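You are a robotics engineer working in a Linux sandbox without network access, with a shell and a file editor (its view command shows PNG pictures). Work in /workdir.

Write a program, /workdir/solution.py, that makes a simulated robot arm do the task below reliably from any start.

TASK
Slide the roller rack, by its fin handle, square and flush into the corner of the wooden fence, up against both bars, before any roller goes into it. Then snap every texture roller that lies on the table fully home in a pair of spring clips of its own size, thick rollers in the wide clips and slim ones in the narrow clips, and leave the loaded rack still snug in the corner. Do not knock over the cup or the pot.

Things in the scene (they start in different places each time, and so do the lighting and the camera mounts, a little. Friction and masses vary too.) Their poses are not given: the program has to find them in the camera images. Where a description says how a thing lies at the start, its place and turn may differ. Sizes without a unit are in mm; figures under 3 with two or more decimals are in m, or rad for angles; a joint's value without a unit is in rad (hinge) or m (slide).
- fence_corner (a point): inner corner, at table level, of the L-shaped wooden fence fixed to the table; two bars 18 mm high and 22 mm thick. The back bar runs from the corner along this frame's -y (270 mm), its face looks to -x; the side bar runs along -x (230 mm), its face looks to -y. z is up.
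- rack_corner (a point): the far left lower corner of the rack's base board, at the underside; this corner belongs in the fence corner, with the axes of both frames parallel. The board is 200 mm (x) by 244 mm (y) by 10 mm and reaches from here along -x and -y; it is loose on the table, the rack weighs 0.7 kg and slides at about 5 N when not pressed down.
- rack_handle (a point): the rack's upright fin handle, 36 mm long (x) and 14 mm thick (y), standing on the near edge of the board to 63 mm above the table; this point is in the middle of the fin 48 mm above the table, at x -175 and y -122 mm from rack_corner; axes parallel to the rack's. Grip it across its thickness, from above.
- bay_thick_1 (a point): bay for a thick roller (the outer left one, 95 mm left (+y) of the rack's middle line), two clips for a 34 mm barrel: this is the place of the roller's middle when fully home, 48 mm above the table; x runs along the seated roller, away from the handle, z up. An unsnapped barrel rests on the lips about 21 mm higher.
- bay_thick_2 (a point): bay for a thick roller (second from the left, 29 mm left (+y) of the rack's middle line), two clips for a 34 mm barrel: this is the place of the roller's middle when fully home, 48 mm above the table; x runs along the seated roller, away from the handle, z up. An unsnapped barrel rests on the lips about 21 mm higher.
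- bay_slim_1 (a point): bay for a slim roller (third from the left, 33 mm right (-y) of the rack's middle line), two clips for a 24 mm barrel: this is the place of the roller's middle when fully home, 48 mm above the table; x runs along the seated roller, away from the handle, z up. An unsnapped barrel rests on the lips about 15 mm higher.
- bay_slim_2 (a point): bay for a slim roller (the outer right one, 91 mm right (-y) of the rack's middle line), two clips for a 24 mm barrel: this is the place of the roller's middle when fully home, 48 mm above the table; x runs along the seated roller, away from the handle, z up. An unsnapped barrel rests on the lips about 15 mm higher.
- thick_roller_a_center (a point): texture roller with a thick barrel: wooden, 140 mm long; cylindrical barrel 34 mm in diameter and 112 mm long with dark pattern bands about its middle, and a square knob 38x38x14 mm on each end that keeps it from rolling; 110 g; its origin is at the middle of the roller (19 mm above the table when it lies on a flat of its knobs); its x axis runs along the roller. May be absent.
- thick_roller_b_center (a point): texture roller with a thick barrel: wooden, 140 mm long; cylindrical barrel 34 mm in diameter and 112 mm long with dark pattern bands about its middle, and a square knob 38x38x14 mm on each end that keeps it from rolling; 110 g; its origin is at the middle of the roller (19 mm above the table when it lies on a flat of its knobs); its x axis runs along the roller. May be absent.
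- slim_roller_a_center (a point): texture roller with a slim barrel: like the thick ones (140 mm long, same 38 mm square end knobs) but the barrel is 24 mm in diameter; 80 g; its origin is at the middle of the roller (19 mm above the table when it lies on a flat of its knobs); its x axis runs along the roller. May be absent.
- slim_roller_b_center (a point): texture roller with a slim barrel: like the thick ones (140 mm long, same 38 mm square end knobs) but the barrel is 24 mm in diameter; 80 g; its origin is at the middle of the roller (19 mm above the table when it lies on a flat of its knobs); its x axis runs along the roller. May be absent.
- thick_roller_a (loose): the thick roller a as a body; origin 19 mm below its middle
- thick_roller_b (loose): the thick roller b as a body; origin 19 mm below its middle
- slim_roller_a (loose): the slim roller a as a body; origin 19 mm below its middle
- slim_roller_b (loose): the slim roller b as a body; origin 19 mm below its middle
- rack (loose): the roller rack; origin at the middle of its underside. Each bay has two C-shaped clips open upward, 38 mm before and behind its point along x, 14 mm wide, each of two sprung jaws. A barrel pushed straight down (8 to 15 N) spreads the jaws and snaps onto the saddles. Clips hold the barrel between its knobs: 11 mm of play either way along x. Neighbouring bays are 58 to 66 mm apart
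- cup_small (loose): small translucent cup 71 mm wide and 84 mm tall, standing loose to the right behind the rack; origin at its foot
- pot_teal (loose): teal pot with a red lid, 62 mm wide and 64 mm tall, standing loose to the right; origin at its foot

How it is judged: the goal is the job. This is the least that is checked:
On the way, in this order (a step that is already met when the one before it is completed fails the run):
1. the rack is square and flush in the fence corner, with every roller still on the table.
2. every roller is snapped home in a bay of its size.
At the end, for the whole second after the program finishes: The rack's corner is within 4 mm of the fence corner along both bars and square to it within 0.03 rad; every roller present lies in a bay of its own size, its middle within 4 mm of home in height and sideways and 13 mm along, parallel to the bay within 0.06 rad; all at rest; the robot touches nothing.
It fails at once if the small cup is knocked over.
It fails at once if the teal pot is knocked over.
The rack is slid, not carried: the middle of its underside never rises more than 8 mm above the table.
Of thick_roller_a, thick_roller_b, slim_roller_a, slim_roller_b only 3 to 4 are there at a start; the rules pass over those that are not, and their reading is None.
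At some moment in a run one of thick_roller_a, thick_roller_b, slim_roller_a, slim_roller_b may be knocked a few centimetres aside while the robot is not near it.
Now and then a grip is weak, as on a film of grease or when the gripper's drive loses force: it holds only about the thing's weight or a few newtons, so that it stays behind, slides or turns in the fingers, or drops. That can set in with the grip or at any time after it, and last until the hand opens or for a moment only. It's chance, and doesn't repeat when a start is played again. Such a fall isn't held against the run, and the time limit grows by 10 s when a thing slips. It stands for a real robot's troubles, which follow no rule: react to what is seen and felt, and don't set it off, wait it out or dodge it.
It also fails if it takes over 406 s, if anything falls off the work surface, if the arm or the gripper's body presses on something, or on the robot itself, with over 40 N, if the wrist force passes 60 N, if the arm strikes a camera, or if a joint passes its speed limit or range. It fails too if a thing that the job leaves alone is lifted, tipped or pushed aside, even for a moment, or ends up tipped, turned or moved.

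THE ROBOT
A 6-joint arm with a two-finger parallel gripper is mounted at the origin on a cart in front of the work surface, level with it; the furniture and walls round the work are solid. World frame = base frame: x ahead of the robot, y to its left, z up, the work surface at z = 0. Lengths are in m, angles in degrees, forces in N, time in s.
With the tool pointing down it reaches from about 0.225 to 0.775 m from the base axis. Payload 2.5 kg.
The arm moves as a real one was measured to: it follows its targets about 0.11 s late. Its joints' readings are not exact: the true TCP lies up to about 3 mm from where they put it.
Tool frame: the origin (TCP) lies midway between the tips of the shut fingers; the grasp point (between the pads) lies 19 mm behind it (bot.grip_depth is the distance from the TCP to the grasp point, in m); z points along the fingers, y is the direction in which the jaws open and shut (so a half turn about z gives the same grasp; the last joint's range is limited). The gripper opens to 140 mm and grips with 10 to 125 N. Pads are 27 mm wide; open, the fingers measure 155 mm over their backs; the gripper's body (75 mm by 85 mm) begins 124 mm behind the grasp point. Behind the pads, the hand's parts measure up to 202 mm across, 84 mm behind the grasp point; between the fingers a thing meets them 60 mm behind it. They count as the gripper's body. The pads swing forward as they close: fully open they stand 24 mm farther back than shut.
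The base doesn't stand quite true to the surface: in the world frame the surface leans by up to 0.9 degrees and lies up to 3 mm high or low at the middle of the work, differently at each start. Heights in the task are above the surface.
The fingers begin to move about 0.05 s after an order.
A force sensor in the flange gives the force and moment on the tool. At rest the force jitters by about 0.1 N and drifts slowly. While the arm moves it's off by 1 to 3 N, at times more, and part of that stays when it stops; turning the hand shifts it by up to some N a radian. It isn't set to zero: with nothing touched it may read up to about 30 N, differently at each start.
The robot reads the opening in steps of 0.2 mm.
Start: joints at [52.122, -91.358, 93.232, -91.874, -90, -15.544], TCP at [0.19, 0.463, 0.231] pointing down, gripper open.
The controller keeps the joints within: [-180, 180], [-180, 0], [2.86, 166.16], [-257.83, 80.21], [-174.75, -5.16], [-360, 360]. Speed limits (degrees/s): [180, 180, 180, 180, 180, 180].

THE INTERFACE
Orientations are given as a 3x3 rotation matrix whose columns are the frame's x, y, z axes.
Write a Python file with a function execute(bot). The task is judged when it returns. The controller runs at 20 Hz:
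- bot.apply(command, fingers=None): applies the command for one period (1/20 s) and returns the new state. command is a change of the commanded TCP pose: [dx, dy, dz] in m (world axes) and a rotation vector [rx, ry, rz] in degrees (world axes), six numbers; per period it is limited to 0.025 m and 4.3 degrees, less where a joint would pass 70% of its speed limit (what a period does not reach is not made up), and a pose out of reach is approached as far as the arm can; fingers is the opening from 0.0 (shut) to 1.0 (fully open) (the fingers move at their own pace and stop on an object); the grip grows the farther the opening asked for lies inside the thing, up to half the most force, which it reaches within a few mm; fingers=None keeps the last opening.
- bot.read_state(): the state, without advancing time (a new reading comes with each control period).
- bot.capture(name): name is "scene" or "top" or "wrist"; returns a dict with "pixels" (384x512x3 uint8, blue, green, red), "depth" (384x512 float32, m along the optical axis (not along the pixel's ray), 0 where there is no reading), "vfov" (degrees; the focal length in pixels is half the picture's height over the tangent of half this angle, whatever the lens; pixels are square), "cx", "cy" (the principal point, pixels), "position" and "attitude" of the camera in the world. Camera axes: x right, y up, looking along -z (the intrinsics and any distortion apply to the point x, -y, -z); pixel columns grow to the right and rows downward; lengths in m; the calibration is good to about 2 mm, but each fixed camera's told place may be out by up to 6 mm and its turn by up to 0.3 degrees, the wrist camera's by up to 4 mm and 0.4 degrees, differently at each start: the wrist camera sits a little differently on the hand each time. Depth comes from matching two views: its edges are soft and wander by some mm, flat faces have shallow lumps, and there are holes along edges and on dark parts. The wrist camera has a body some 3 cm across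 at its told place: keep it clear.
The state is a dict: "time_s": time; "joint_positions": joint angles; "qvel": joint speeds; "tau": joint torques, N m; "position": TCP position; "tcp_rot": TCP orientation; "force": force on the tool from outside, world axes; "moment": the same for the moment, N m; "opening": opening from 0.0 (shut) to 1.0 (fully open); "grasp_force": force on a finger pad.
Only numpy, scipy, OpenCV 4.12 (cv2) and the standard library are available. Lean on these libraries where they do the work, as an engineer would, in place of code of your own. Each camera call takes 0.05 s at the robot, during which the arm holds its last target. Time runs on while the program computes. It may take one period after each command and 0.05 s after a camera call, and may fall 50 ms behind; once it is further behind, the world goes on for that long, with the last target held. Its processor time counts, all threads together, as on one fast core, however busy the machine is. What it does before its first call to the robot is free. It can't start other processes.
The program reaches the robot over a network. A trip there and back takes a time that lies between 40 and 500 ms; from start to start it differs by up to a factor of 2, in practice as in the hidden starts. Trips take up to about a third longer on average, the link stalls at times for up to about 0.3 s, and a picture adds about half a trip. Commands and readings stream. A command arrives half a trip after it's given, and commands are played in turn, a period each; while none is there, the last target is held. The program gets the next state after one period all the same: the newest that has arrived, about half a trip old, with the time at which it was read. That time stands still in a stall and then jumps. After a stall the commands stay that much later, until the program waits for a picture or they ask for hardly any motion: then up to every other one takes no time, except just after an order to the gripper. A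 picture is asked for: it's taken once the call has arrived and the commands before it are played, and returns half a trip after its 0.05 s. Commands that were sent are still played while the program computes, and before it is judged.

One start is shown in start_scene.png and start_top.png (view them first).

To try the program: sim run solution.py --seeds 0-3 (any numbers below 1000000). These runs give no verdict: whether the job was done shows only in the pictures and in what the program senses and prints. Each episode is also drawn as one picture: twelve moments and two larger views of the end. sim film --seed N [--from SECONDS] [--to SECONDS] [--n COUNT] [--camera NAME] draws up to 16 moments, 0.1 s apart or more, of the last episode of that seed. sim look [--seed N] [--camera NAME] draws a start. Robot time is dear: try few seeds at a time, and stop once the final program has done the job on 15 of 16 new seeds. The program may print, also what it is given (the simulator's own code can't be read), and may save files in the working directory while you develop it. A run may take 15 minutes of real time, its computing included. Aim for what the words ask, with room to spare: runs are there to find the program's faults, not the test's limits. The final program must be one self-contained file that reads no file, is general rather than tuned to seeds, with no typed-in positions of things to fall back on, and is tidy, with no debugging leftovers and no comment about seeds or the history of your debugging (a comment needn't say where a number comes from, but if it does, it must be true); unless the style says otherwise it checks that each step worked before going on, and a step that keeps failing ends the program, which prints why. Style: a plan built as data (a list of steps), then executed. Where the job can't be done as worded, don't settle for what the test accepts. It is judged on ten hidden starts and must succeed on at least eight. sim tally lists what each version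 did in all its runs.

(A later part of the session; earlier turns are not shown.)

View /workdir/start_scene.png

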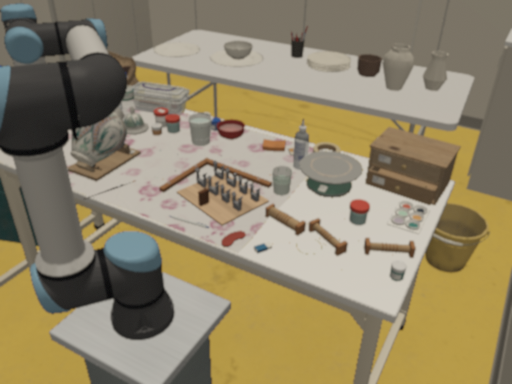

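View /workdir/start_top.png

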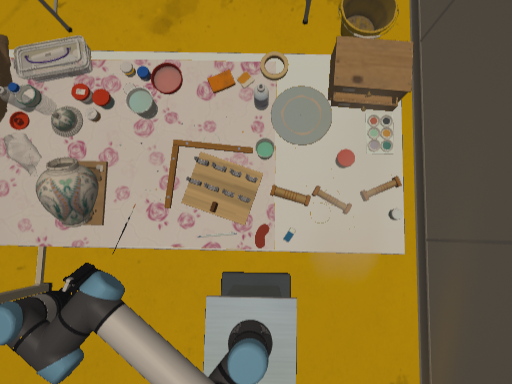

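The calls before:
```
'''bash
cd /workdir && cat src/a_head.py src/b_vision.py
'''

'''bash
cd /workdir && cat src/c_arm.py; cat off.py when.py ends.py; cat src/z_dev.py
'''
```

```text
"""Slide the roller rack into the fence corner, then snap every roller into a bay of its size.

The job is a list of steps (build_plan), each with an action and a check, run by run_plan.
The top camera finds things roughly; the wrist camera, calibrated on the rack, measures them;
contacts are made by feel. Lengths are in m, angles in rad, forces in N. Poses are given in a
table frame: the world frame, tilted and shifted so that the work surface is z = 0.
"""
from collections import namedtuple
from dataclasses import dataclass

import cv2
import numpy as np
from scipy import fft
from scipy.ndimage import gaussian_filter1d
from scipy.optimize import least_squares
from scipy.spatial.transform import Rotation

# Rectangles are (x0, x1, y0, y1). Parts are given in the frame of fence_corner or rack_corner.
FENCE_BARS = [(0.0, 0.022, -0.270, 0.0), (-0.230, 0.0, 0.0, 0.022)]
FENCE_HEIGHT = 0.018
BOARD = (-0.200, 0.0, -0.244, 0.0)
BOARD_HEIGHT = 0.010
RACK_MIDDLE = (-0.100, -0.122)
BARE_BOARD = (-0.160, -0.185)       # clear of the clips and the fin
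CORNER_VIEWPOINT = (-0.090, -0.130)  # from above here the wrist camera sees fence and rack
FIN = (-0.193, -0.157, -0.129, -0.115)
FIN_GRIP = (-0.178, -0.122)         # just short of the fin's middle, clear of seated knobs
FIN_GRIP_HEIGHT, FIN_HEIGHT = 0.048, 0.063
FIN_THICKNESS = 0.014

THICK, SLIM = 0.017, 0.012          # barrel radii
HALF_LENGTH, HALF_BARREL, HALF_KNOB = 0.070, 0.056, 0.019
Bay = namedtuple("Bay", "name radius xy lip_rise")
BAYS = [Bay("bay_thick_1", THICK, (-0.075, -0.027), 0.021),
        Bay("bay_thick_2", THICK, (-0.075, -0.093), 0.021),
        Bay("bay_slim_1", SLIM, (-0.075, -0.155), 0.015),
        Bay("bay_slim_2", SLIM, (-0.075, -0.213), 0.015)]
HOME_HEIGHT, CLIP_HEIGHT = 0.048, 0.068
CLIPS = [(b.xy[0] + dx - 0.007, b.xy[0] + dx + 0.007,
          b.xy[1] - b.radius - 0.007, b.xy[1] + b.radius + 0.007)
         for b in BAYS for dx in (-0.038, 0.038)]

PERIOD = 0.05
FULL_OPENING = 0.140
MAX_TURN_RATE = 1.15                # rad/s
REACH = (0.27, 0.765)               # from the base axis
WORK_AREA = (0.20, 0.86, -0.70, 0.50)  # the part of the world that is searched
LOOK_HEIGHT = 0.200                 # TCP heights
HOVER_HEIGHT = 0.125
CARRY_HEIGHT = 0.105
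MAX_GRIP_OFFSET = 0.013             # along a roller, for the fingers to fit between the clips
# The hand's outline by height above the TCP: half its length, and how far it juts out past a pad.
HAND_RISE = [0.0, 0.060, 0.066, 0.078, 0.082, 0.135, 0.140]
HAND_HALF_LENGTH = [0.014, 0.014, 0.021, 0.021, 0.021, 0.021, 0.045]
HAND_THICKNESS = [0.008, 0.012, 0.018, 0.018, 0.037, 0.037, 0.045]
SQUEEZE = 0.002                     # a firm grip reads about this much less than the thing's width
FIRM_GRIP = 40.0                    # N on a pad
STIFFNESS_AT_1M = 5600.0            # N/m, upright; the arm softens with the square of its reach
UP = np.array([0.0, 0.0, 1.0])


class StepFailed(Exception):
    """An action did not work; the step may be tried again."""


# ---------------------------------------------------------------- geometry

def wrap(angle, period=2 * np.pi):
    return (angle + period / 2) % period - period / 2


def rot2(angle):
    c, s = np.cos(angle), np.sin(angle)
    return np.array([[c, -s], [s, c]])


def axes(yaw, pitch=0.0):
    """Frame whose x axis has this heading and rises by pitch, with y level."""
    return Rotation.from_euler("ZY", [yaw, -pitch]).as_matrix()


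def tool_down(yaw, pitch=0.0):
    return axes(yaw, pitch) @ np.diag([1.0, -1.0, -1.0])


def grow(rect, margin):
    return rect[0] - margin, rect[1] + margin, rect[2] - margin, rect[3] + margin


def inside(points, rect):
    x, y = points[..., 0], points[..., 1]
    return (x > rect[0]) & (x < rect[1]) & (y > rect[2]) & (y < rect[3])


def corners(rect):
    return np.array([(x, y) for x in rect[:2] for y in rect[2:]])


def curve(start, control, goal, u):
    """Quadratic Bezier curve."""
    return (1 - u) ** 2 * start + 2 * u * (1 - u) * control + u ** 2 * goal


def robust_fit(misfit, start, noise):
    return least_squares(lambda q: misfit(q) / noise, start, loss="soft_l1", x_scale="jac").x


@dataclass
class Pose:
    """Place and turn of a frame on the table."""
    xy: np.ndarray
    yaw: float

    def to_table(self, local):
        return np.asarray(local) @ rot2(self.yaw).T + self.xy

    def to_local(self, points):
        return (np.asarray(points)[..., :2] - self.xy) @ rot2(self.yaw)


@dataclass
class Roller:
    middle: np.ndarray
    yaw: float
    pitch: float = 0.0
    radius: float = THICK

    def to_local(self, points):
        return (points - self.middle) @ axes(self.yaw, self.pitch)

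    def facing(self, yaw):
        """The same roller, its axis pointing to the end that is nearer to this heading."""
        flipped = abs(wrap(self.yaw - yaw)) > np.pi / 2
        return Roller(self.middle, yaw + wrap(self.yaw - yaw, np.pi),
                      -self.pitch if flipped else self.pitch, self.radius)


# ---------------------------------------------------------------- vision

class View:
    """A picture as points in the table frame. Points above `ceiling` are the robot's own."""

    def __init__(self, shot, position, attitude, ceiling, depth_scale=1.0):
        self.pixels, self.position, self.attitude = shot["pixels"], position, attitude
        depth = shot["depth"] * depth_scale
        self.focal = depth.shape[0] / 2 / np.tan(np.radians(shot["vfov"]) / 2)
        self.principal = np.array([shot["cx"], shot["cy"]])
        v, u = np.indices(depth.shape)
        rays = np.stack([(u - shot["cx"]) / self.focal, (shot["cy"] - v) / self.focal,
                         -np.ones(depth.shape)], -1)
        self.points = (rays * depth[..., None]) @ attitude.T + position
        robot = ((depth > 0) & (self.points[..., 2] > ceiling)).astype(np.uint8)
        self.valid = (depth > 0) & (cv2.dilate(robot, np.ones((13, 13), np.uint8)) == 0)
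        hue, saturation, value = cv2.split(cv2.cvtColor(self.pixels, cv2.COLOR_BGR2HSV))
        self.wood = self.valid & (hue >= 5) & (hue <= 30) & (saturation > 62) & (value > 25)
        self.plane = self._fit_table()
        self.height = self.points[..., 2] - self.table_z(self.points)

    def _fit_table(self):
        """Plane (dz/dx, dz/dy, z0) through the lowest large level near z = 0."""
        p = self.points[::3, ::3][self.valid[::3, ::3]]
        p = p[(np.abs(p[:, 2]) < 0.03) & inside(p, WORK_AREA)]
        if len(p) < 500:
            return np.zeros(3)
        design = np.c_[p[:, :2], np.ones(len(p))]
        keep = np.abs(p[:, 2] - np.percentile(p[:, 2], 15)) < 0.005
        for _ in range(8):
            plane = np.linalg.lstsq(design[keep], p[keep, 2], rcond=None)[0]
            error = np.abs(p[:, 2] - design @ plane)
            keep = error < max(3.5 * np.median(error[keep]), 0.002)
        return plane

    def table_z(self, points):
        return np.asarray(points)[..., :2] @ self.plane[:2] + self.plane[2]

    def sample(self, image, xy, height):
        """Values of an image where these places, at this height above the table, appear."""
        local = (np.dstack([xy, self.table_z(xy) + height]) - self.position) @ self.attitude
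        uv = self.principal + self.focal * local[..., :2] * [1, -1] / -local[..., 2:]
        return cv2.remap(image.astype(np.float32), uv.astype(np.float32), None, cv2.INTER_LINEAR,
                         borderMode=cv2.BORDER_CONSTANT, borderValue=[np.nan] * 3)


class Grid:
    """Square cells over a rectangle of the table, for maps as seen from straight above."""

    def __init__(self, area, cell):
        self.origin, self.cell = np.array([area[0], area[2]]), cell
        self.shape = (int((area[1] - area[0]) / cell) + 1, int((area[3] - area[2]) / cell) + 1)
        self.xy = self.origin + cell * np.stack(np.indices(self.shape), -1)

    def index(self, points):
        return np.rint((points[..., :2] - self.origin) / self.cell).astype(int)

    def height_map(self, view, mask):
        """Greatest height in each cell with pinholes filled; -1 where nothing is seen."""
        ij = self.index(view.points[mask])
        keep = ((ij >= 0) & (ij < self.shape)).all(1)
        top = np.full(self.shape, -1.0, np.float32)
        np.maximum.at(top, tuple(ij[keep].T), view.height[mask][keep].astype(np.float32))
        filled = cv2.morphologyEx(top, cv2.MORPH_CLOSE, np.ones((3, 3), np.uint8))
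        return np.where(top > -1, top, filled)

    def correlate(self, layers, yaws):
        """Best score and yaw per cell for a template of layers (map, [(rectangles, weight), ...]).

        Each part scores its weight times the map's mean over it; earlier parts mask later ones."""
        radius = max(np.linalg.norm(corners(r), axis=1).max()
                     for _, parts in layers for rects, _ in parts for r in rects)
        n = int(radius / self.cell) + 1
        offsets = (np.stack(np.indices((2 * n + 1, 2 * n + 1)), -1) - n) * self.cell
        size = [fft.next_fast_len(side + n, real=True) for side in self.shape]
        spectra = 0
        for image, parts in layers:
            kernel = np.zeros(offsets.shape[:2], np.float32)
            for rects, weight in parts:
                part = np.any([inside(offsets, r) for r in rects], 0) & (kernel == 0)
                kernel[part] = weight / part.sum()
            turned = np.array([cv2.warpAffine(
                kernel, cv2.getRotationMatrix2D((n, n), np.degrees(yaw) + 180, 1.0), kernel.shape)
                for yaw in yaws])
            spectra += fft.rfft2(turned, size) * fft.rfft2(image.astype(np.float32), size)
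        scores = fft.irfft2(spectra, size)[:, n:n + self.shape[0], n:n + self.shape[1]]
        return scores.max(0), np.asarray(yaws)[scores.argmax(0)]


def around(xy, half):
    return grow((xy[0], xy[0], xy[1], xy[1]), half)


def match_frame(view, template, guess=None):
    """Rough pose and score of the fence or the rack: near a guess, or anywhere in the work area."""
    if guess is None:
        grid, yaws = Grid(WORK_AREA, 0.004), np.radians(np.arange(-44, 45, 2.0))
    else:
        grid = Grid(around(guess.to_table(RACK_MIDDLE), 0.20), 0.0025)
        yaws = guess.yaw + np.radians(np.arange(-3, 3.1, 1.0))
    mx, my = RACK_MIDDLE
    layers = [(image, [([np.subtract(r, (mx, mx, my, my)) for r in rects], weight)
                       for rects, weight in parts])
              for image, parts in template(grid.height_map(view, view.valid))]
    score, yaw = grid.correlate(layers, yaws)
    best = np.unravel_index(score.argmax(), grid.shape)
    return Pose(grid.xy[best] - rot2(yaw[best]) @ RACK_MIDDLE, yaw[best]), score[best]


def level(heights, height, spread):
    return np.exp(-((heights - height) / spread) ** 2)


def fence_template(heights):
    flanks = [grow(bar, 0.012) for bar in FENCE_BARS]
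    return [(level(heights, FENCE_HEIGHT, 0.007), [(FENCE_BARS, 1.0), (flanks, -1.0)])]


def rack_template(heights):
    """Uses only what looks the same whether or not there are rollers in the bays."""
    strip = (BOARD[0], FIN[1], BOARD[2], BOARD[3])
    between = [(a.xy[1] - a.radius + b.xy[1] + b.radius) / 2 for a, b in zip(BAYS, BAYS[1:])]
    lanes = [(-0.100, -0.050, y - 0.006, y + 0.006) for y in between]
    rim = [(BOARD[0] - 0.012, BOARD[0], BOARD[2], BOARD[3]),
           (BOARD[0], BOARD[1], BOARD[2] - 0.012, BOARD[2]),
           (BOARD[0], BOARD[1], BOARD[3], BOARD[3] + 0.012)]
    return [(level(heights, BOARD_HEIGHT, 0.005), [([strip] + lanes, 0.5), (rim, -0.5)]),
            (heights > 0.024, [(CLIPS, 0.35), ([FIN], 0.15), ([grow(FIN, 0.008)], -0.1),
                               ([strip] + lanes, -0.4)])]


def fit_outline(view, pose, rects, height, rounding, fit_scale=False):
    """Refine a pose on the colour edges where flat boxes of this height meet the bare table.

    The boxes' edges have the radius `rounding`. Returns the pose and the picture's scale error."""
    starts = []
    for x0, x1, y0, y1 in rects:
        for y in np.arange(y0 + 0.008, y1 - 0.008, 0.005):
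            starts += [(x0, y, -1, 0), (x1, y, 1, 0)]
        for x in np.arange(x0 + 0.008, x1 - 0.008, 0.005):
            starts += [(x, y0, 0, -1), (x, y1, 0, 1)]
    local, local_normal = np.hsplit(np.array(starts), 2)
    heights = np.where(view.valid, view.height, 1.0)
    heights = cv2.medianBlur(heights.astype(np.float32), 5)
    for search in (0.006, 0.005, 0.003):
        spots, normal = pose.to_table(local), local_normal @ rot2(pose.yaw).T
        side_seen = ((view.position[:2] - spots) * normal).sum(1) > 0
        edge_height = np.where(side_seen, rounding, height - rounding)[:, None]
        within = view.sample(heights, (spots - 0.008 * normal)[:, None], height)[:, 0]
        beyond = view.sample(heights, (spots + 0.010 * normal)[:, None], edge_height)[:, 0]
        usable = (np.abs(within - height) < 0.004) & (np.abs(beyond) < 0.004)
        across = np.arange(-search, search + 1e-6, 0.0002)
        line = spots[:, None] + across[:, None] * normal[:, None]
        tangent = normal[:, None, ::-1] * [1, -1]
        profile = np.mean([view.sample(view.pixels, line + s * tangent, edge_height)
                           for s in np.linspace(-0.002, 0.002, 5)], 0)
        slope = np.linalg.norm(gaussian_filter1d(np.nan_to_num(profile), 3, 1, order=1), axis=2)
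        usable &= np.isfinite(profile).all((1, 2)) & (slope.max(1) > 0.7)
        if np.abs(local_normal[usable]).sum(0).min() < 4:
            raise StepFailed("too little of an outline is in sight")
        found = (spots + across[slope.argmax(1), None] * normal)[usable]

        def misfit(q, found=found, usable=usable):
            seen = Pose(q[:2], q[2]).to_local(found + q[3:].sum() * (found - view.position[:2]))
            return ((seen - local[usable]) * local_normal[usable]).sum(1)

        q = robust_fit(misfit, [*pose.xy, pose.yaw] + [0.0] * fit_scale, 0.0004)
        pose = Pose(q[:2], q[2])
    if np.median(np.abs(misfit(q))) > 0.0012:
        raise StepFailed("an outline does not fit its model")
    return pose, q[3:].sum()


def locate(view, name, template, guess=None):
    pose, score = match_frame(view, template, guess)
    if score < 0.25:
        raise StepFailed(f"the {name} is not in sight")
    return pose


def measure_fence(view, guess):
    rough = locate(view, "fence", fence_template, guess)
    return fit_outline(view, rough, FENCE_BARS, FENCE_HEIGHT, rounding=0.003)[0]


def measure_rack(view, fit_scale=False):
    rough = locate(view, "rack", rack_template, locate(view, "rack", rack_template))
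    return fit_outline(view, rough, [BOARD], BOARD_HEIGHT, rounding=0.0015, fit_scale=fit_scale)


def fit_barrel(points, roller, gap=0.0):
    """Fit the roller's axis to points on top of its barrel, leaving out `gap` about its middle."""
    for band in (0.010, 0.004):
        local = roller.to_local(points)
        off_surface = np.hypot(local[:, 1], local[:, 2]) - roller.radius
        on = local[(np.abs(local[:, 0]) < HALF_BARREL - 0.007) & (np.abs(local[:, 0]) >= gap)
                   & (np.abs(off_surface) < band) & (local[:, 2] > 0.5 * roller.radius)]
        if len(on) < 40:
            return None
        on = on[::len(on) // 500 + 1]

        def misfit(q, on=on, radius=roller.radius):
            return np.hypot(on[:, 1] - q[0] - q[2] * on[:, 0],
                            on[:, 2] - q[1] - q[3] * on[:, 0]) - radius

        q = robust_fit(misfit, np.zeros(4), 0.001)
        roller = Roller(roller.middle + axes(roller.yaw, roller.pitch) @ [0, q[0], q[1]],
                        roller.yaw + np.arctan(q[2]), roller.pitch + np.arctan(q[3]), roller.radius)
    return roller


def fit_roller(view, mask, pose, radius=None, gap=0.0):
    """Pose in space, and size unless it is given, of a roller that lies along this pose's x."""
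    points = view.points[mask]
    along, across = pose.to_local(points).T
    crest = (np.abs(along) < 0.048) & (np.abs(along) >= gap) & (np.abs(across) < 0.005)
    if crest.sum() < 20 or np.ptp(along[crest]) < 0.06:
        return None
    top, slope = robust_fit(lambda q: q[0] + q[1] * along[crest] - points[crest, 2],
                            [np.median(points[crest, 2]), 0.0], 0.001)
    if radius is None:
        strip = Grid((-0.027, 0.027, -0.024, 0.024), 0.001).xy
        spots = pose.to_table(strip)
        flank = top + slope * strip[..., 0] - view.table_z(spots) - 0.018
        seen = view.sample(view.valid, spots, flank) > 0.99
        covered = view.sample(np.where(view.wood, view.height, 0.0), spots, flank) > flank - 0.003
        width = 0.049 * (covered & seen).sum() / max(seen.sum(), 1)
        radius = THICK if width > THICK + SLIM else SLIM
    pitch = np.arctan(slope)
    rough = Roller(np.r_[pose.xy, top - radius / np.cos(pitch)], pose.yaw, pitch, radius)
    return fit_barrel(points, rough, gap) or rough


def raised_wood(view, fence, rack):
    """Mask of the wood that stands above the table and is not the fence, the board or the fin."""
    mask = view.wood & (view.height > 0.014) & (view.height < 0.130)
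    known = [(rack, BOARD, 0.021), (rack, FIN, FIN_HEIGHT + 0.005)]
    known += [(fence, bar, FENCE_HEIGHT + 0.010) for bar in FENCE_BARS]
    for pose, rect, top in known:
        mask[mask] = ((view.height[mask] > top)
                      | ~inside(pose.to_local(view.points[mask]), grow(rect, 0.008)))
    return mask


def find_rollers(view, mask, area, cell):
    """Rollers within reach in an area: places where the mask has a roller's outline."""
    grid = Grid(area, cell)
    solid = (grid.height_map(view, mask) > 0).astype(np.uint8)
    solid = cv2.morphologyEx(solid, cv2.MORPH_OPEN, np.ones((3, 3), np.uint8))
    core = [(-HALF_LENGTH, HALF_LENGTH, -0.009, 0.009)]
    knobs = [(x, x + 0.014, -0.018, 0.018) for x in (-HALF_LENGTH, HALF_BARREL)]
    ends = [(x, x + 0.010, -0.018, 0.018) for x in (-HALF_LENGTH - 0.010, HALF_LENGTH)]
    flanks = [(-0.052, 0.052, y, y + 0.010) for y in (-0.030, 0.020)]
    parts = [(knobs, 0.3), (core, 0.7), (ends, -0.2), (flanks, -0.8)]
    score, yaws = grid.correlate([(solid, parts)], np.radians(np.arange(-90, 90, 4.0)))
    score[np.linalg.norm(grid.xy, axis=-1) > REACH[1] + 0.03] = 0
    rollers = []
    while score.max() > 0.55:
        best = np.unravel_index(score.argmax(), grid.shape)
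        pose = Pose(grid.xy[best], yaws[best])
        score[inside(pose.to_local(grid.xy), (-0.105, 0.105, -0.022, 0.022))] = 0
        roller = fit_roller(view, mask, pose)
        if roller is not None:
            rollers.append(roller)
    return rollers


def measure_held(view, tcp, yaw, radius):
    """The roller between the fingers of the upright tool, or None if it can't be made out."""
    hand = Pose(tcp[:2], yaw)
    rise = view.points[..., 2] - tcp[2]
    mask = view.wood & (rise > -0.025) & (rise < 0.075)
    mask[mask] = inside(hand.to_local(view.points[mask]), (-0.12, 0.12, -0.02, 0.02))
    roller = fit_roller(view, mask, hand, radius, gap=0.018)
    if roller is None:
        return None
    local = roller.to_local(view.points[mask])
    ridge = local[(np.abs(local[:, 1]) < 0.008) & (local[:, 2] > 0.005) & (local[:, 2] < 0.03), 0]
    if len(ridge) < 100:
        return None
    shift = np.percentile(ridge, 99.5) - HALF_LENGTH
    roller.middle = roller.middle + shift * axes(roller.yaw, roller.pitch)[:, 0]
    return roller


# ---------------------------------------------------------------- room to move

Grasp = namedtuple("Grasp", "offset depth opening room half_widths")


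def rack_uprights(rack):
    """Points that fill the fin and the clips, which a roller lying on them may hide."""
    points = []
    for rect, top in [(FIN, FIN_HEIGHT)] + [(clip, CLIP_HEIGHT) for clip in CLIPS]:
        xy = rack.to_table(Grid(rect, 0.002).xy.reshape(-1, 2))
        points += [np.c_[xy, np.full(len(xy), z)] for z in np.linspace(BOARD_HEIGHT, top, 8)]
    return np.vstack(points)


def things_around(view, roller):
    """Points of everything in the view that stands on the table, except this roller."""
    points = view.points[view.valid & (view.height > 0.004)]
    x, y = np.abs(roller.to_local(points)[:, :2]).T
    own = (x < HALF_LENGTH + 0.008) & (y < np.where(x > 0.048, 0.028, roller.radius + 0.006))
    return points[~own]


def plan_grasp(roller, obstacles, rack, failed):
    """The best grasp on barrel or knob: roomy and near the roller's middle. None if none fits.

    Its offset is along the roller and its depth is that of the fingertips past the axis.
    Places near the `failed` points are not tried again."""
    others = roller.to_local(np.vstack([obstacles, rack_uprights(rack)]))
    others = others[inside(others, (-0.13, 0.13, -0.09, 0.09))]
    holds = [(offset, roller.radius, (THICK, SLIM)) for offset in np.linspace(-0.042, 0.042, 15)]
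    holds += [(offset, HALF_KNOB, (HALF_KNOB,)) for offset in (-0.068, 0.068)]
    holds = [hold for hold in holds if all(
        np.linalg.norm(roller.to_local(point) - [hold[0], 0, 0]) > 0.009 for point in failed)]
    best, best_score = None, -np.inf
    for depth in (0.014, 0.009, 0.005):
        near = others[others[:, 2] + depth > -0.002]
        rise = near[:, 2] + depth + 0.005
        half_length = np.interp(rise, HAND_RISE, HAND_HALF_LENGTH)
        beside = np.abs(near[:, 1]) - np.interp(rise, HAND_RISE, HAND_THICKNESS)
        for play in (0.010, 0.007, 0.004):
            for offset, half_width, may_be in holds:
                gaps = np.maximum(np.abs(near[:, 0] - offset) - half_length,
                                  beside - half_width - play)
                room = np.partition(np.r_[gaps, np.ones(8)], 7)[7]   # a few points may be noise
                score = (min(room, 0.008) + 2 * min(room, 0.004) + 0.4 * (play + depth)
                         - 0.15 * abs(offset) - 0.004 * (abs(offset) > MAX_GRIP_OFFSET))
                if room > 0.001 and score > best_score:
                    best = Grasp(offset, depth, 2 * (half_width + play), room, may_be)
                    best_score = score
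    return best


def sidestep(roller, obstacles):
    """A level step that takes a roller on the table clear of the rim of a tall thing beside it."""
    local = roller.to_local(obstacles)
    x, y = local[local[:, 2] > 0.030, :2].T
    away = np.c_[np.clip(x, -HALF_LENGTH, HALF_LENGTH) - x, -y]
    distance = np.linalg.norm(away, axis=1) + 1e-6
    weight = np.maximum(0.042 - distance, 0.0)
    if roller.middle[2] > 0.025 or np.count_nonzero(weight) < 30:
        return np.zeros(3)
    return np.r_[rot2(roller.yaw) @ ((weight / distance) @ away) * 0.012 / weight.sum(), 0.0]


def plan_slide(view, fence, rack, gap):
    """Waypoints (x, y, turn) of the rack relative to its home, ending `gap` short of both bars.

    It goes sideways while squaring up, then ahead. It first backs off as far as is needed for
    its far right corner to pass whatever stands there."""
    points = view.points[view.valid & (view.height > FENCE_HEIGHT + 0.008)]
    x, y = rack.to_local(points).T
    points = fence.to_local(points[(x > 0.0) | (y < BOARD[2] - 0.04 * (x < -0.025))]) - RACK_MIDDLE
    start = np.r_[fence.to_local(rack.to_table(RACK_MIDDLE)) - RACK_MIDDLE, rack.yaw - fence.yaw]

    def clearance(pose):
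        outside = np.abs((points - pose[:2]) @ rot2(pose[2])) - np.abs(RACK_MIDDLE)
        return np.linalg.norm(np.maximum(outside, 0), axis=1) + np.minimum(outside.max(1), 0)

    wanted = np.minimum(clearance(start), 0.012)
    options = []
    for back in (0.0, 0.008, 0.016, 0.028):
        route = [start - [back, 0, 0], np.array([min(start[0], -gap) - back, -gap, 0.0])]
        shortfall = np.max([wanted - clearance(pose) for pose in np.linspace(*route, 25)], 0)
        worst = np.sort(np.r_[shortfall, np.zeros(8)])[-8]      # a few points may be noise
        options.append((worst + 0.1 * back, route if back else route[1:]))
    return min(options, key=lambda option: option[0])[1] + [np.array([-gap, -gap, 0.0])]


class FloorPlan:
    """What stands on the table besides the rack and the rollers, as the top camera sees it."""

    def __init__(self, view, rack, rollers):
        self.grid = Grid(WORK_AREA, 0.005)
        heights = cv2.medianBlur(self.grid.height_map(view, view.valid & (view.height > -0.03)), 3)
        heights[self._covered(rack, rollers, 0.012)] = 0
        self.taken = (heights > 0.010) | (heights < -0.03)
        self.from_tall = self._distance(heights > 0.040)
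        unseen = cv2.morphologyEx((heights < -0.03).astype(np.uint8), cv2.MORPH_OPEN,
                                  np.ones((9, 9), np.uint8))
        self.from_edge = self._distance(unseen > 0)

    def _covered(self, rack, rollers, margin):
        outline = (-HALF_LENGTH, HALF_LENGTH, -HALF_KNOB, HALF_KNOB)
        shapes = [(rack, BOARD)] + [(Pose(r.middle[:2], r.yaw), outline) for r in rollers]
        return np.any([inside(p.to_local(self.grid.xy), grow(r, margin)) for p, r in shapes], 0)

    def _distance(self, blocked):
        return self.grid.cell * cv2.distanceTransform((~blocked).astype(np.uint8), cv2.DIST_L2, 5)

    def _cells(self, xy):
        ij = np.clip(self.grid.index(xy), 0, np.subtract(self.grid.shape, 1))
        return ij[..., 0], ij[..., 1]

    def free_spot(self, near, yaw, rack, rollers, obstacles):
        """A roomy place on the open side of the rack to lay a roller down with this heading."""
        xy = self.grid.xy
        taken = self.taken | self._covered(rack, rollers, 0.0)
        taken[self._cells(obstacles)] = True
        from_things = self._distance(taken)
        room = np.min([from_things[self._cells(xy + s * rot2(yaw)[:, 0])]
                       for s in np.linspace(-HALF_LENGTH, HALF_LENGTH, 5)], 0)
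        score = (np.minimum(room, 0.06) + 0.2 * np.minimum(self.from_tall, 0.15)
                 - 0.03 * np.linalg.norm(xy - near, axis=-1))
        radius = np.linalg.norm(xy, axis=-1)
        score[(radius < REACH[0] + 0.08) | (radius > REACH[1] - 0.08)
              | (rack.to_local(xy)[..., 1] > BOARD[2])] = -1
        return xy[np.unravel_index(score.argmax(), self.grid.shape)]

    def bend(self, start, goal, rack):
        """Control point of the curve along which a falling roller would do the least harm."""
        controls = Grid(around((start + goal) / 2, 0.24), 0.03).xy.reshape(-1, 1, 2)
        paths = curve(start, controls, goal, np.linspace(0, 1, 25)[:, None])
        from_fin = np.linalg.norm(paths - rack.to_table(FIN_GRIP), axis=2)
        risk = (np.maximum(0.13 - self.from_tall[self._cells(paths)], 0) ** 2
                + np.maximum(0.11 - self.from_edge[self._cells(paths)], 0) ** 2
                + 0.5 * np.maximum(0.09 - from_fin, 0) ** 2)
        lengths = np.linalg.norm(np.diff(paths, axis=1), axis=2)
        return controls[(lengths * (1 + 1000 * risk[:, 1:])).sum(1).argmin(), 0]
```

```text
# ---------------------------------------------------------------- the arm

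class Arm:
    """Moves, feels and looks in the table frame, and keeps track of the commanded pose."""

    def __init__(self, bot):
        self.bot = bot
        self.state = bot.read_state()
        self._position = np.array(self.state["position"])
        self._rotation = np.array(self.state["tcp_rot"])
        self.yaw = np.arctan2(self._rotation[1, 0], self._rotation[0, 0])
        self.tilt, self.origin = np.eye(3), np.zeros(3)      # the table frame in the world
        self.camera_shift, self.camera_turn = np.zeros(3), np.eye(3)  # mount errors, tool axes
        self.depth_scale = 1.0
        self.force_zero = np.array(self.state["force"])
        self.ordered_opening = self.opening

    @property
    def target(self):
        return (self._position - self.origin) @ self.tilt

    @property
    def rotation(self):
        return self.tilt.T @ self._rotation

    @property
    def position(self):
        return (self.state["position"] - self.origin) @ self.tilt

    @property
    def force(self):
        return (self.state["force"] - self.force_zero) @ self.tilt

    @property
    def opening(self):
        return self.state["opening"] * FULL_OPENING

    def set_table(self, plane):
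        """Make this plane (dz/dx, dz/dy, z0), given in the present frame, the level z = 0."""
        self.origin = self.origin + self.tilt @ (plane[2] * UP)
        self.tilt = self.tilt @ Rotation.from_rotvec([plane[1], -plane[0], 0.0]).as_matrix()

    def step(self, position=None, rotation=None, opening=None):
        """Command this pose for one period."""
        position = self._position if position is None else self.tilt @ position + self.origin
        rotation = self._rotation if rotation is None else self.tilt @ rotation
        turn = Rotation.from_matrix(rotation @ self._rotation.T).as_rotvec(degrees=True)
        self.state = self.bot.apply(np.r_[position - self._position, turn],
                                    None if opening is None else opening / FULL_OPENING)
        self._position, self._rotation = position, rotation
        if opening is not None:
            self.ordered_opening = opening

    def move(self, goal, yaw=None, pitch=0.0, speed=0.30, via=None, opening=None, watch=None):
        """Go smoothly to a pose, calling `watch` each period; without a yaw, don't turn."""
        start, first = self.target, self.rotation
        via = (start + goal) / 2 if via is None else via
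        spin, lean = 0.0, np.zeros(3)
        if yaw is not None:
            spin = yaw - self.yaw
            lean = Rotation.from_matrix(tool_down(self.yaw, pitch) @ first.T).as_rotvec()
        path = curve(start, via, goal, np.linspace(0, 1, 65)[:, None])
        along = np.r_[0, np.cumsum(np.linalg.norm(np.diff(path, axis=0), axis=1))]
        cruise = max(along[-1] / speed,
                     (abs(spin) + 2 * np.linalg.norm(lean)) / min(MAX_TURN_RATE, 6 * speed))
        ramp = min(0.45, 0.15 + 2 * cruise)
        ticks = np.arange(PERIOD / 2, max(cruise, ramp) + ramp, PERIOD)
        rates = np.minimum(np.minimum(ticks, ticks[::-1]), ramp)
        first_yaw = self.yaw
        for u in np.cumsum(rates) / rates.sum():
            self.yaw = first_yaw + u * spin
            turn = Rotation.from_rotvec(u * spin * UP) * Rotation.from_rotvec(u * lean)
            position = np.array([np.interp(u * along[-1], along, x) for x in path.T])
            self.step(position, turn.as_matrix() @ first, opening)
            opening = None
            if watch:
                watch()

    def rise(self, height):
        if self.target[2] < height - 0.001:
            self.move(np.r_[self.target[:2], height])

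    def wait(self, condition, seconds=2.5):
        """Hold still until a reading meets the condition; False if none does in time."""
        for _ in range(int(seconds / PERIOD)):
            if condition():
                return True
            self.step()
        return False

    def settle(self):
        """Wait until the readings show the arm at rest on its target."""
        return self.wait(lambda: np.linalg.norm(self.position - self.target) < 0.001
                         and np.abs(self.state["qvel"]).max() < 0.5)

    def tare(self):
        self.force_zero = np.array(self.state["force"])

    def shoot(self, camera="wrist"):
        """Take a picture at rest. It waits for all commands, so the state is current after it."""
        for _ in range(6):
            self.step()
        shot = self.bot.capture(camera)
        self.step()
        if not self.settle():   # out of reach: go on from where the arm did get to
            self._position = np.array(self.state["position"])
            self._rotation = np.array(self.state["tcp_rot"])
        return shot

    def look(self, camera="wrist", holding=False):
        return self.view(self.shoot(camera), self.target, self.rotation, camera, holding)

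    def view(self, shot, tcp, tool, camera="wrist", holding=False):
        """A picture taken with the tool at this pose, corrected for the camera's known errors."""
        position = (shot["position"] - self.origin) @ self.tilt
        attitude = self.tilt.T @ shot["attitude"]
        if camera != "wrist":
            return View(shot, position, attitude, ceiling=0.35)
        return View(shot, position + tool @ self.camera_shift,
                    tool @ self.camera_turn @ tool.T @ attitude,
                    np.inf if holding else tcp[2] - 0.008, self.depth_scale)

    def grip(self):
        """Close gently, then to full force; returns the width of what is held, 0 unless firmly."""
        for opening in np.r_[np.arange(self.ordered_opening, 0.0, -0.004), 0.0]:
            self.step(opening=opening)
        self.wait(self.grips_firmly)
        for _ in range(3):
            self.step()
        return self.opening + SQUEEZE if self.grips_firmly() else 0.0

    def grips_firmly(self):
        return self.state["grasp_force"] > FIRM_GRIP

    def release(self, opening):
        self.step(opening=opening)
        for _ in range(9):
            self.step()

    def creep(self, direction, distance, enough, lead, watch=None):
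        """Advance until the resisting force passes `enough`; False if the distance ends first.

        The target never runs more than `lead` ahead of the last position read, which bounds the
        force of a hard contact however late the readings are."""
        start, gone, waited = self.target, 0.0, 0
        while gone < distance:
            if -self.force @ direction > enough or waited > 40:
                return True
            if watch:
                watch()
            allowed = (self.position - start) @ direction + lead
            advance = np.clip(allowed - gone, 0.0, lead / 7)
            waited = waited + 1 if advance < 1e-5 else 0
            gone = min(gone + advance, distance)
            self.step(start + gone * direction)
        return False

    def lead_for(self, force):
        """How far the target may run into something hard, up or down, to give about this force."""
        return force * (self.target[:2] @ self.target[:2]) / STIFFNESS_AT_1M

    def ease(self, direction):
        """Take back the part of the last push that only loads the contact."""
        self.step(self.target - direction * ((self.target - self.position) @ direction))


import pickle,sys
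exec(open('solution.py').read())
np.set_printoptions(precision=1,suppress=True,linewidth=200)
def load(key):
    views,log=pickle.load(open(f'data/run_{key}.pkl','rb')); out=[]
    for t,(n,c,_,tcp,R),x,k,cal,fr in views:
        a=Arm.__new__(Arm); a.__dict__.update(cal)
        out.append((t,a.view(c,tcp,R,n,k.get('holding',False)),tcp,cal['yaw'],*[p and Pose(*p) for p in fr]))
    return out
import cv2,sys,subprocess,numpy as np
s,t0,t1,x,y=sys.argv[1:6];x=int(x);y=int(y)
f=subprocess.run(f'sim film --seed {s} --from {t0} --to {t1} --n 16 --camera top'.split(),capture_output=True,text=True).stdout.split()[-1]
im=cv2.imread(f);h,w=im.shape[0]//4,im.shape[1]//4
T=[im[i*h:(i+1)*h,j*w:(j+1)*w] for i in range(4) for j in range(4)]
C=[cv2.resize(t[y-30:y+50,x-60:x+40],None,fx=4,fy=4) for t in T]
for c,t in zip(C,T): c[:28,:160]=cv2.resize(t[:14,:80],None,fx=2,fy=2)
cv2.imwrite('m.png',np.vstack([np.hstack(C[i:i+4]) for i in range(0,16,4)]))
print([int(cv2.absdiff(t[y-7:y+4,x-4:x+7],T[0][y-7:y+4,x-4:x+7]).sum()) for t in T])
import sys,glob,cv2,numpy as np,subprocess,os
rows=[]
for s in sys.argv[1:]:
    f=max(glob.glob(f'pics/film_*_{s}.png'),key=os.path.getmtime);im=cv2.imread(f)[-450:]
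    p=cv2.imread(subprocess.run(f'sim film --seed {s} --from 0 --to 400 --n 2 --camera top'.split(),capture_output=True,text=True).stdout.split()[-1])
    a,b=p[100:310,170:500],p[100:310,770:1100]
    rows.append(np.hstack([im[50:370,80:520]]+[cv2.resize(x,(503,320)) for x in (a,b,cv2.convertScaleAbs(cv2.absdiff(a,b),alpha=3))]))
cv2.imwrite('m.png',np.vstack(rows))


# ======== development wrapper
import pickle, time, traceback
FAULT = None; W=[0,0,0,0]
_execute = execute
class Spy:
    def __init__(s, bot): s.b=bot; s.grip_depth=bot.grip_depth; s.shots=[]; s.log=[]; s.job=None; s.tag=''; s.force_open=0
    def read_state(s): return s.b.read_state()
    def capture(s,n):
        t=time.time(); c=s.b.capture(n); W[0]+=time.time()-t; W[1]+=1; a=s.job.arm; s.last=(n,c,a.state['time_s'],a.target,a.rotation); return c
    def apply(s,c,f=None):
        if FAULT: c,f=FAULT(s,c,f)
        t=time.time(); st=s.b.apply(c,f); W[2]+=time.time()-t; W[3]+=1; a=s.job.arm
        s.log.append((s.tag,st['time_s'],*a.target,*((st['position']-a.origin)@a.tilt),*((st['force']-a.force_zero)@a.tilt),*st['moment'],st['opening']*140,st['grasp_force'],a.yaw)); return st
def execute(bot):
    np.set_printoptions(precision=1,suppress=True,linewidth=200)
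    spy=Spy(bot); views=[]
    def T(): return '%6.1f'%spy.job.arm.state['time_s']
    i0=Job.__init__
    def init(self,b): i0(self,b); spy.job=self
    Job.__init__=init
    def hook(cls,name,post=None):
        f=getattr(cls,name) if cls else globals()[name]
        def g(*a,**k):
            old=spy.tag; spy.tag=name
            try: r=f(*a,**k)
            finally: spy.tag=old
            if post: post(r,*a,**k)
            return r
        setattr(cls,name,g) if cls else globals().__setitem__(name,g)
    def lk(r,a,*x,**k): views.append((a.state['time_s'],spy.last,x,k,dict(tilt=a.tilt,origin=a.origin,camera_shift=a.camera_shift.copy(),camera_turn=a.camera_turn,depth_scale=a.depth_scale,yaw=a.yaw),[None if p is None else (p.xy,p.yaw) for p in (spy.job.fence,spy.job.rack)]))
    hook(Arm,'look',lk)
    hook(Job,'survey',lambda r,j:print(T(),'survey',[(x.radius,*np.round(x.middle[:2],2).tolist()) for x in j.loose]))
    hook(Job,'search_table',lambda r,j:print(T(),'search',len(j.loose)))
    hook(Job,'touch_board',lambda r,j:print(T(),'cal shift',j.arm.camera_shift*1e3,'turn',Rotation.from_matrix(j.arm.camera_turn).as_rotvec()*1e3,'scale %.4f err %.2f'%(j.arm.depth_scale,j.calibration_error*1e3)))
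    def rk(r,j):
        print(T(),'rack',j.fence.to_local(j.rack.xy)*1e3,'%.1f mrad'%((j.rack.yaw-j.fence.yaw)*1e3),' '.join('%s%s'%(b.name[4:],np.r_[((x.middle-j.on_rack(b.xy,HOME_HEIGHT))@axes(j.rack.yaw))[1:],x.pitch]*1e3) for b,x in j.in_bay.items()),'loose',len(j.loose))
    hook(Job,'look_at_rack',rk);hook(Job,'measure_corner',rk)
    hook(None,'plan_grasp',lambda r,x,*a:print(T(),'grasp',x.radius,x.middle*1e3,'%.2f %.3f'%(x.yaw,x.pitch),r and np.minimum(np.array(r[:4])*1e3,99)))
    hook(None,'plan_slide',lambda r,*a,**k:print(T(),'route',[x*1e3 for x in r]))
    hook(Job,'see_held',lambda r,j,*a:print(T(),' held',r[0]*1e3,'%.3f w %.1f'%(r[1],j.arm.opening*1e3)))
    def pi(r,j,bay,z,*a):
        F=np.array([l[8:11] for l in spy.log[-600:] if l[1]>j._t0])@axes(j.rack.yaw)
        print(T(),' pushed',bay.name,'dz %.1f'%((j.arm.position[2]-z)*1e3),'lat %.1f'%(1e3*(j.rack.to_local(j.arm.target)[1]-bay.xy[1])),'Fmax',F.max(0),'Fmin',F.min(0),'in %.1fs'%(j.arm.state['time_s']-j._t0))
    p0=Job.push_in
    def p1(j,*a): j._t0=j.arm.state['time_s']+0.2; return p0(j,*a)
    Job.push_in=p1
    hook(Job,'push_in',pi)
    for n in ('slide_rack','carry','pick_up','lay_down','press_home'): hook(Job,n)
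    def ez(r,a,d):
        if abs(d[2])<.5: print(T(),' bar',(spy.job.fence.to_local(a.position)-FIN_GRIP)*1e3,'F',a.force@axes(a.yaw),'Mz %.2f'%a.state['moment'][2])
    hook(Arm,'ease',ez)
    spy.key=None
    try: _execute(spy)
    except Exception: print(traceback.format_exc())
    key='%d'%abs(views[0][1][1]['position'][0]*1e7)
    print(T(),'log',key,'wall: captures %.0fs/%d applies %.0fs/%d'%tuple(W))
    pickle.dump((views,spy.log),open('data/run_%s.pkl'%key,'wb'))
```

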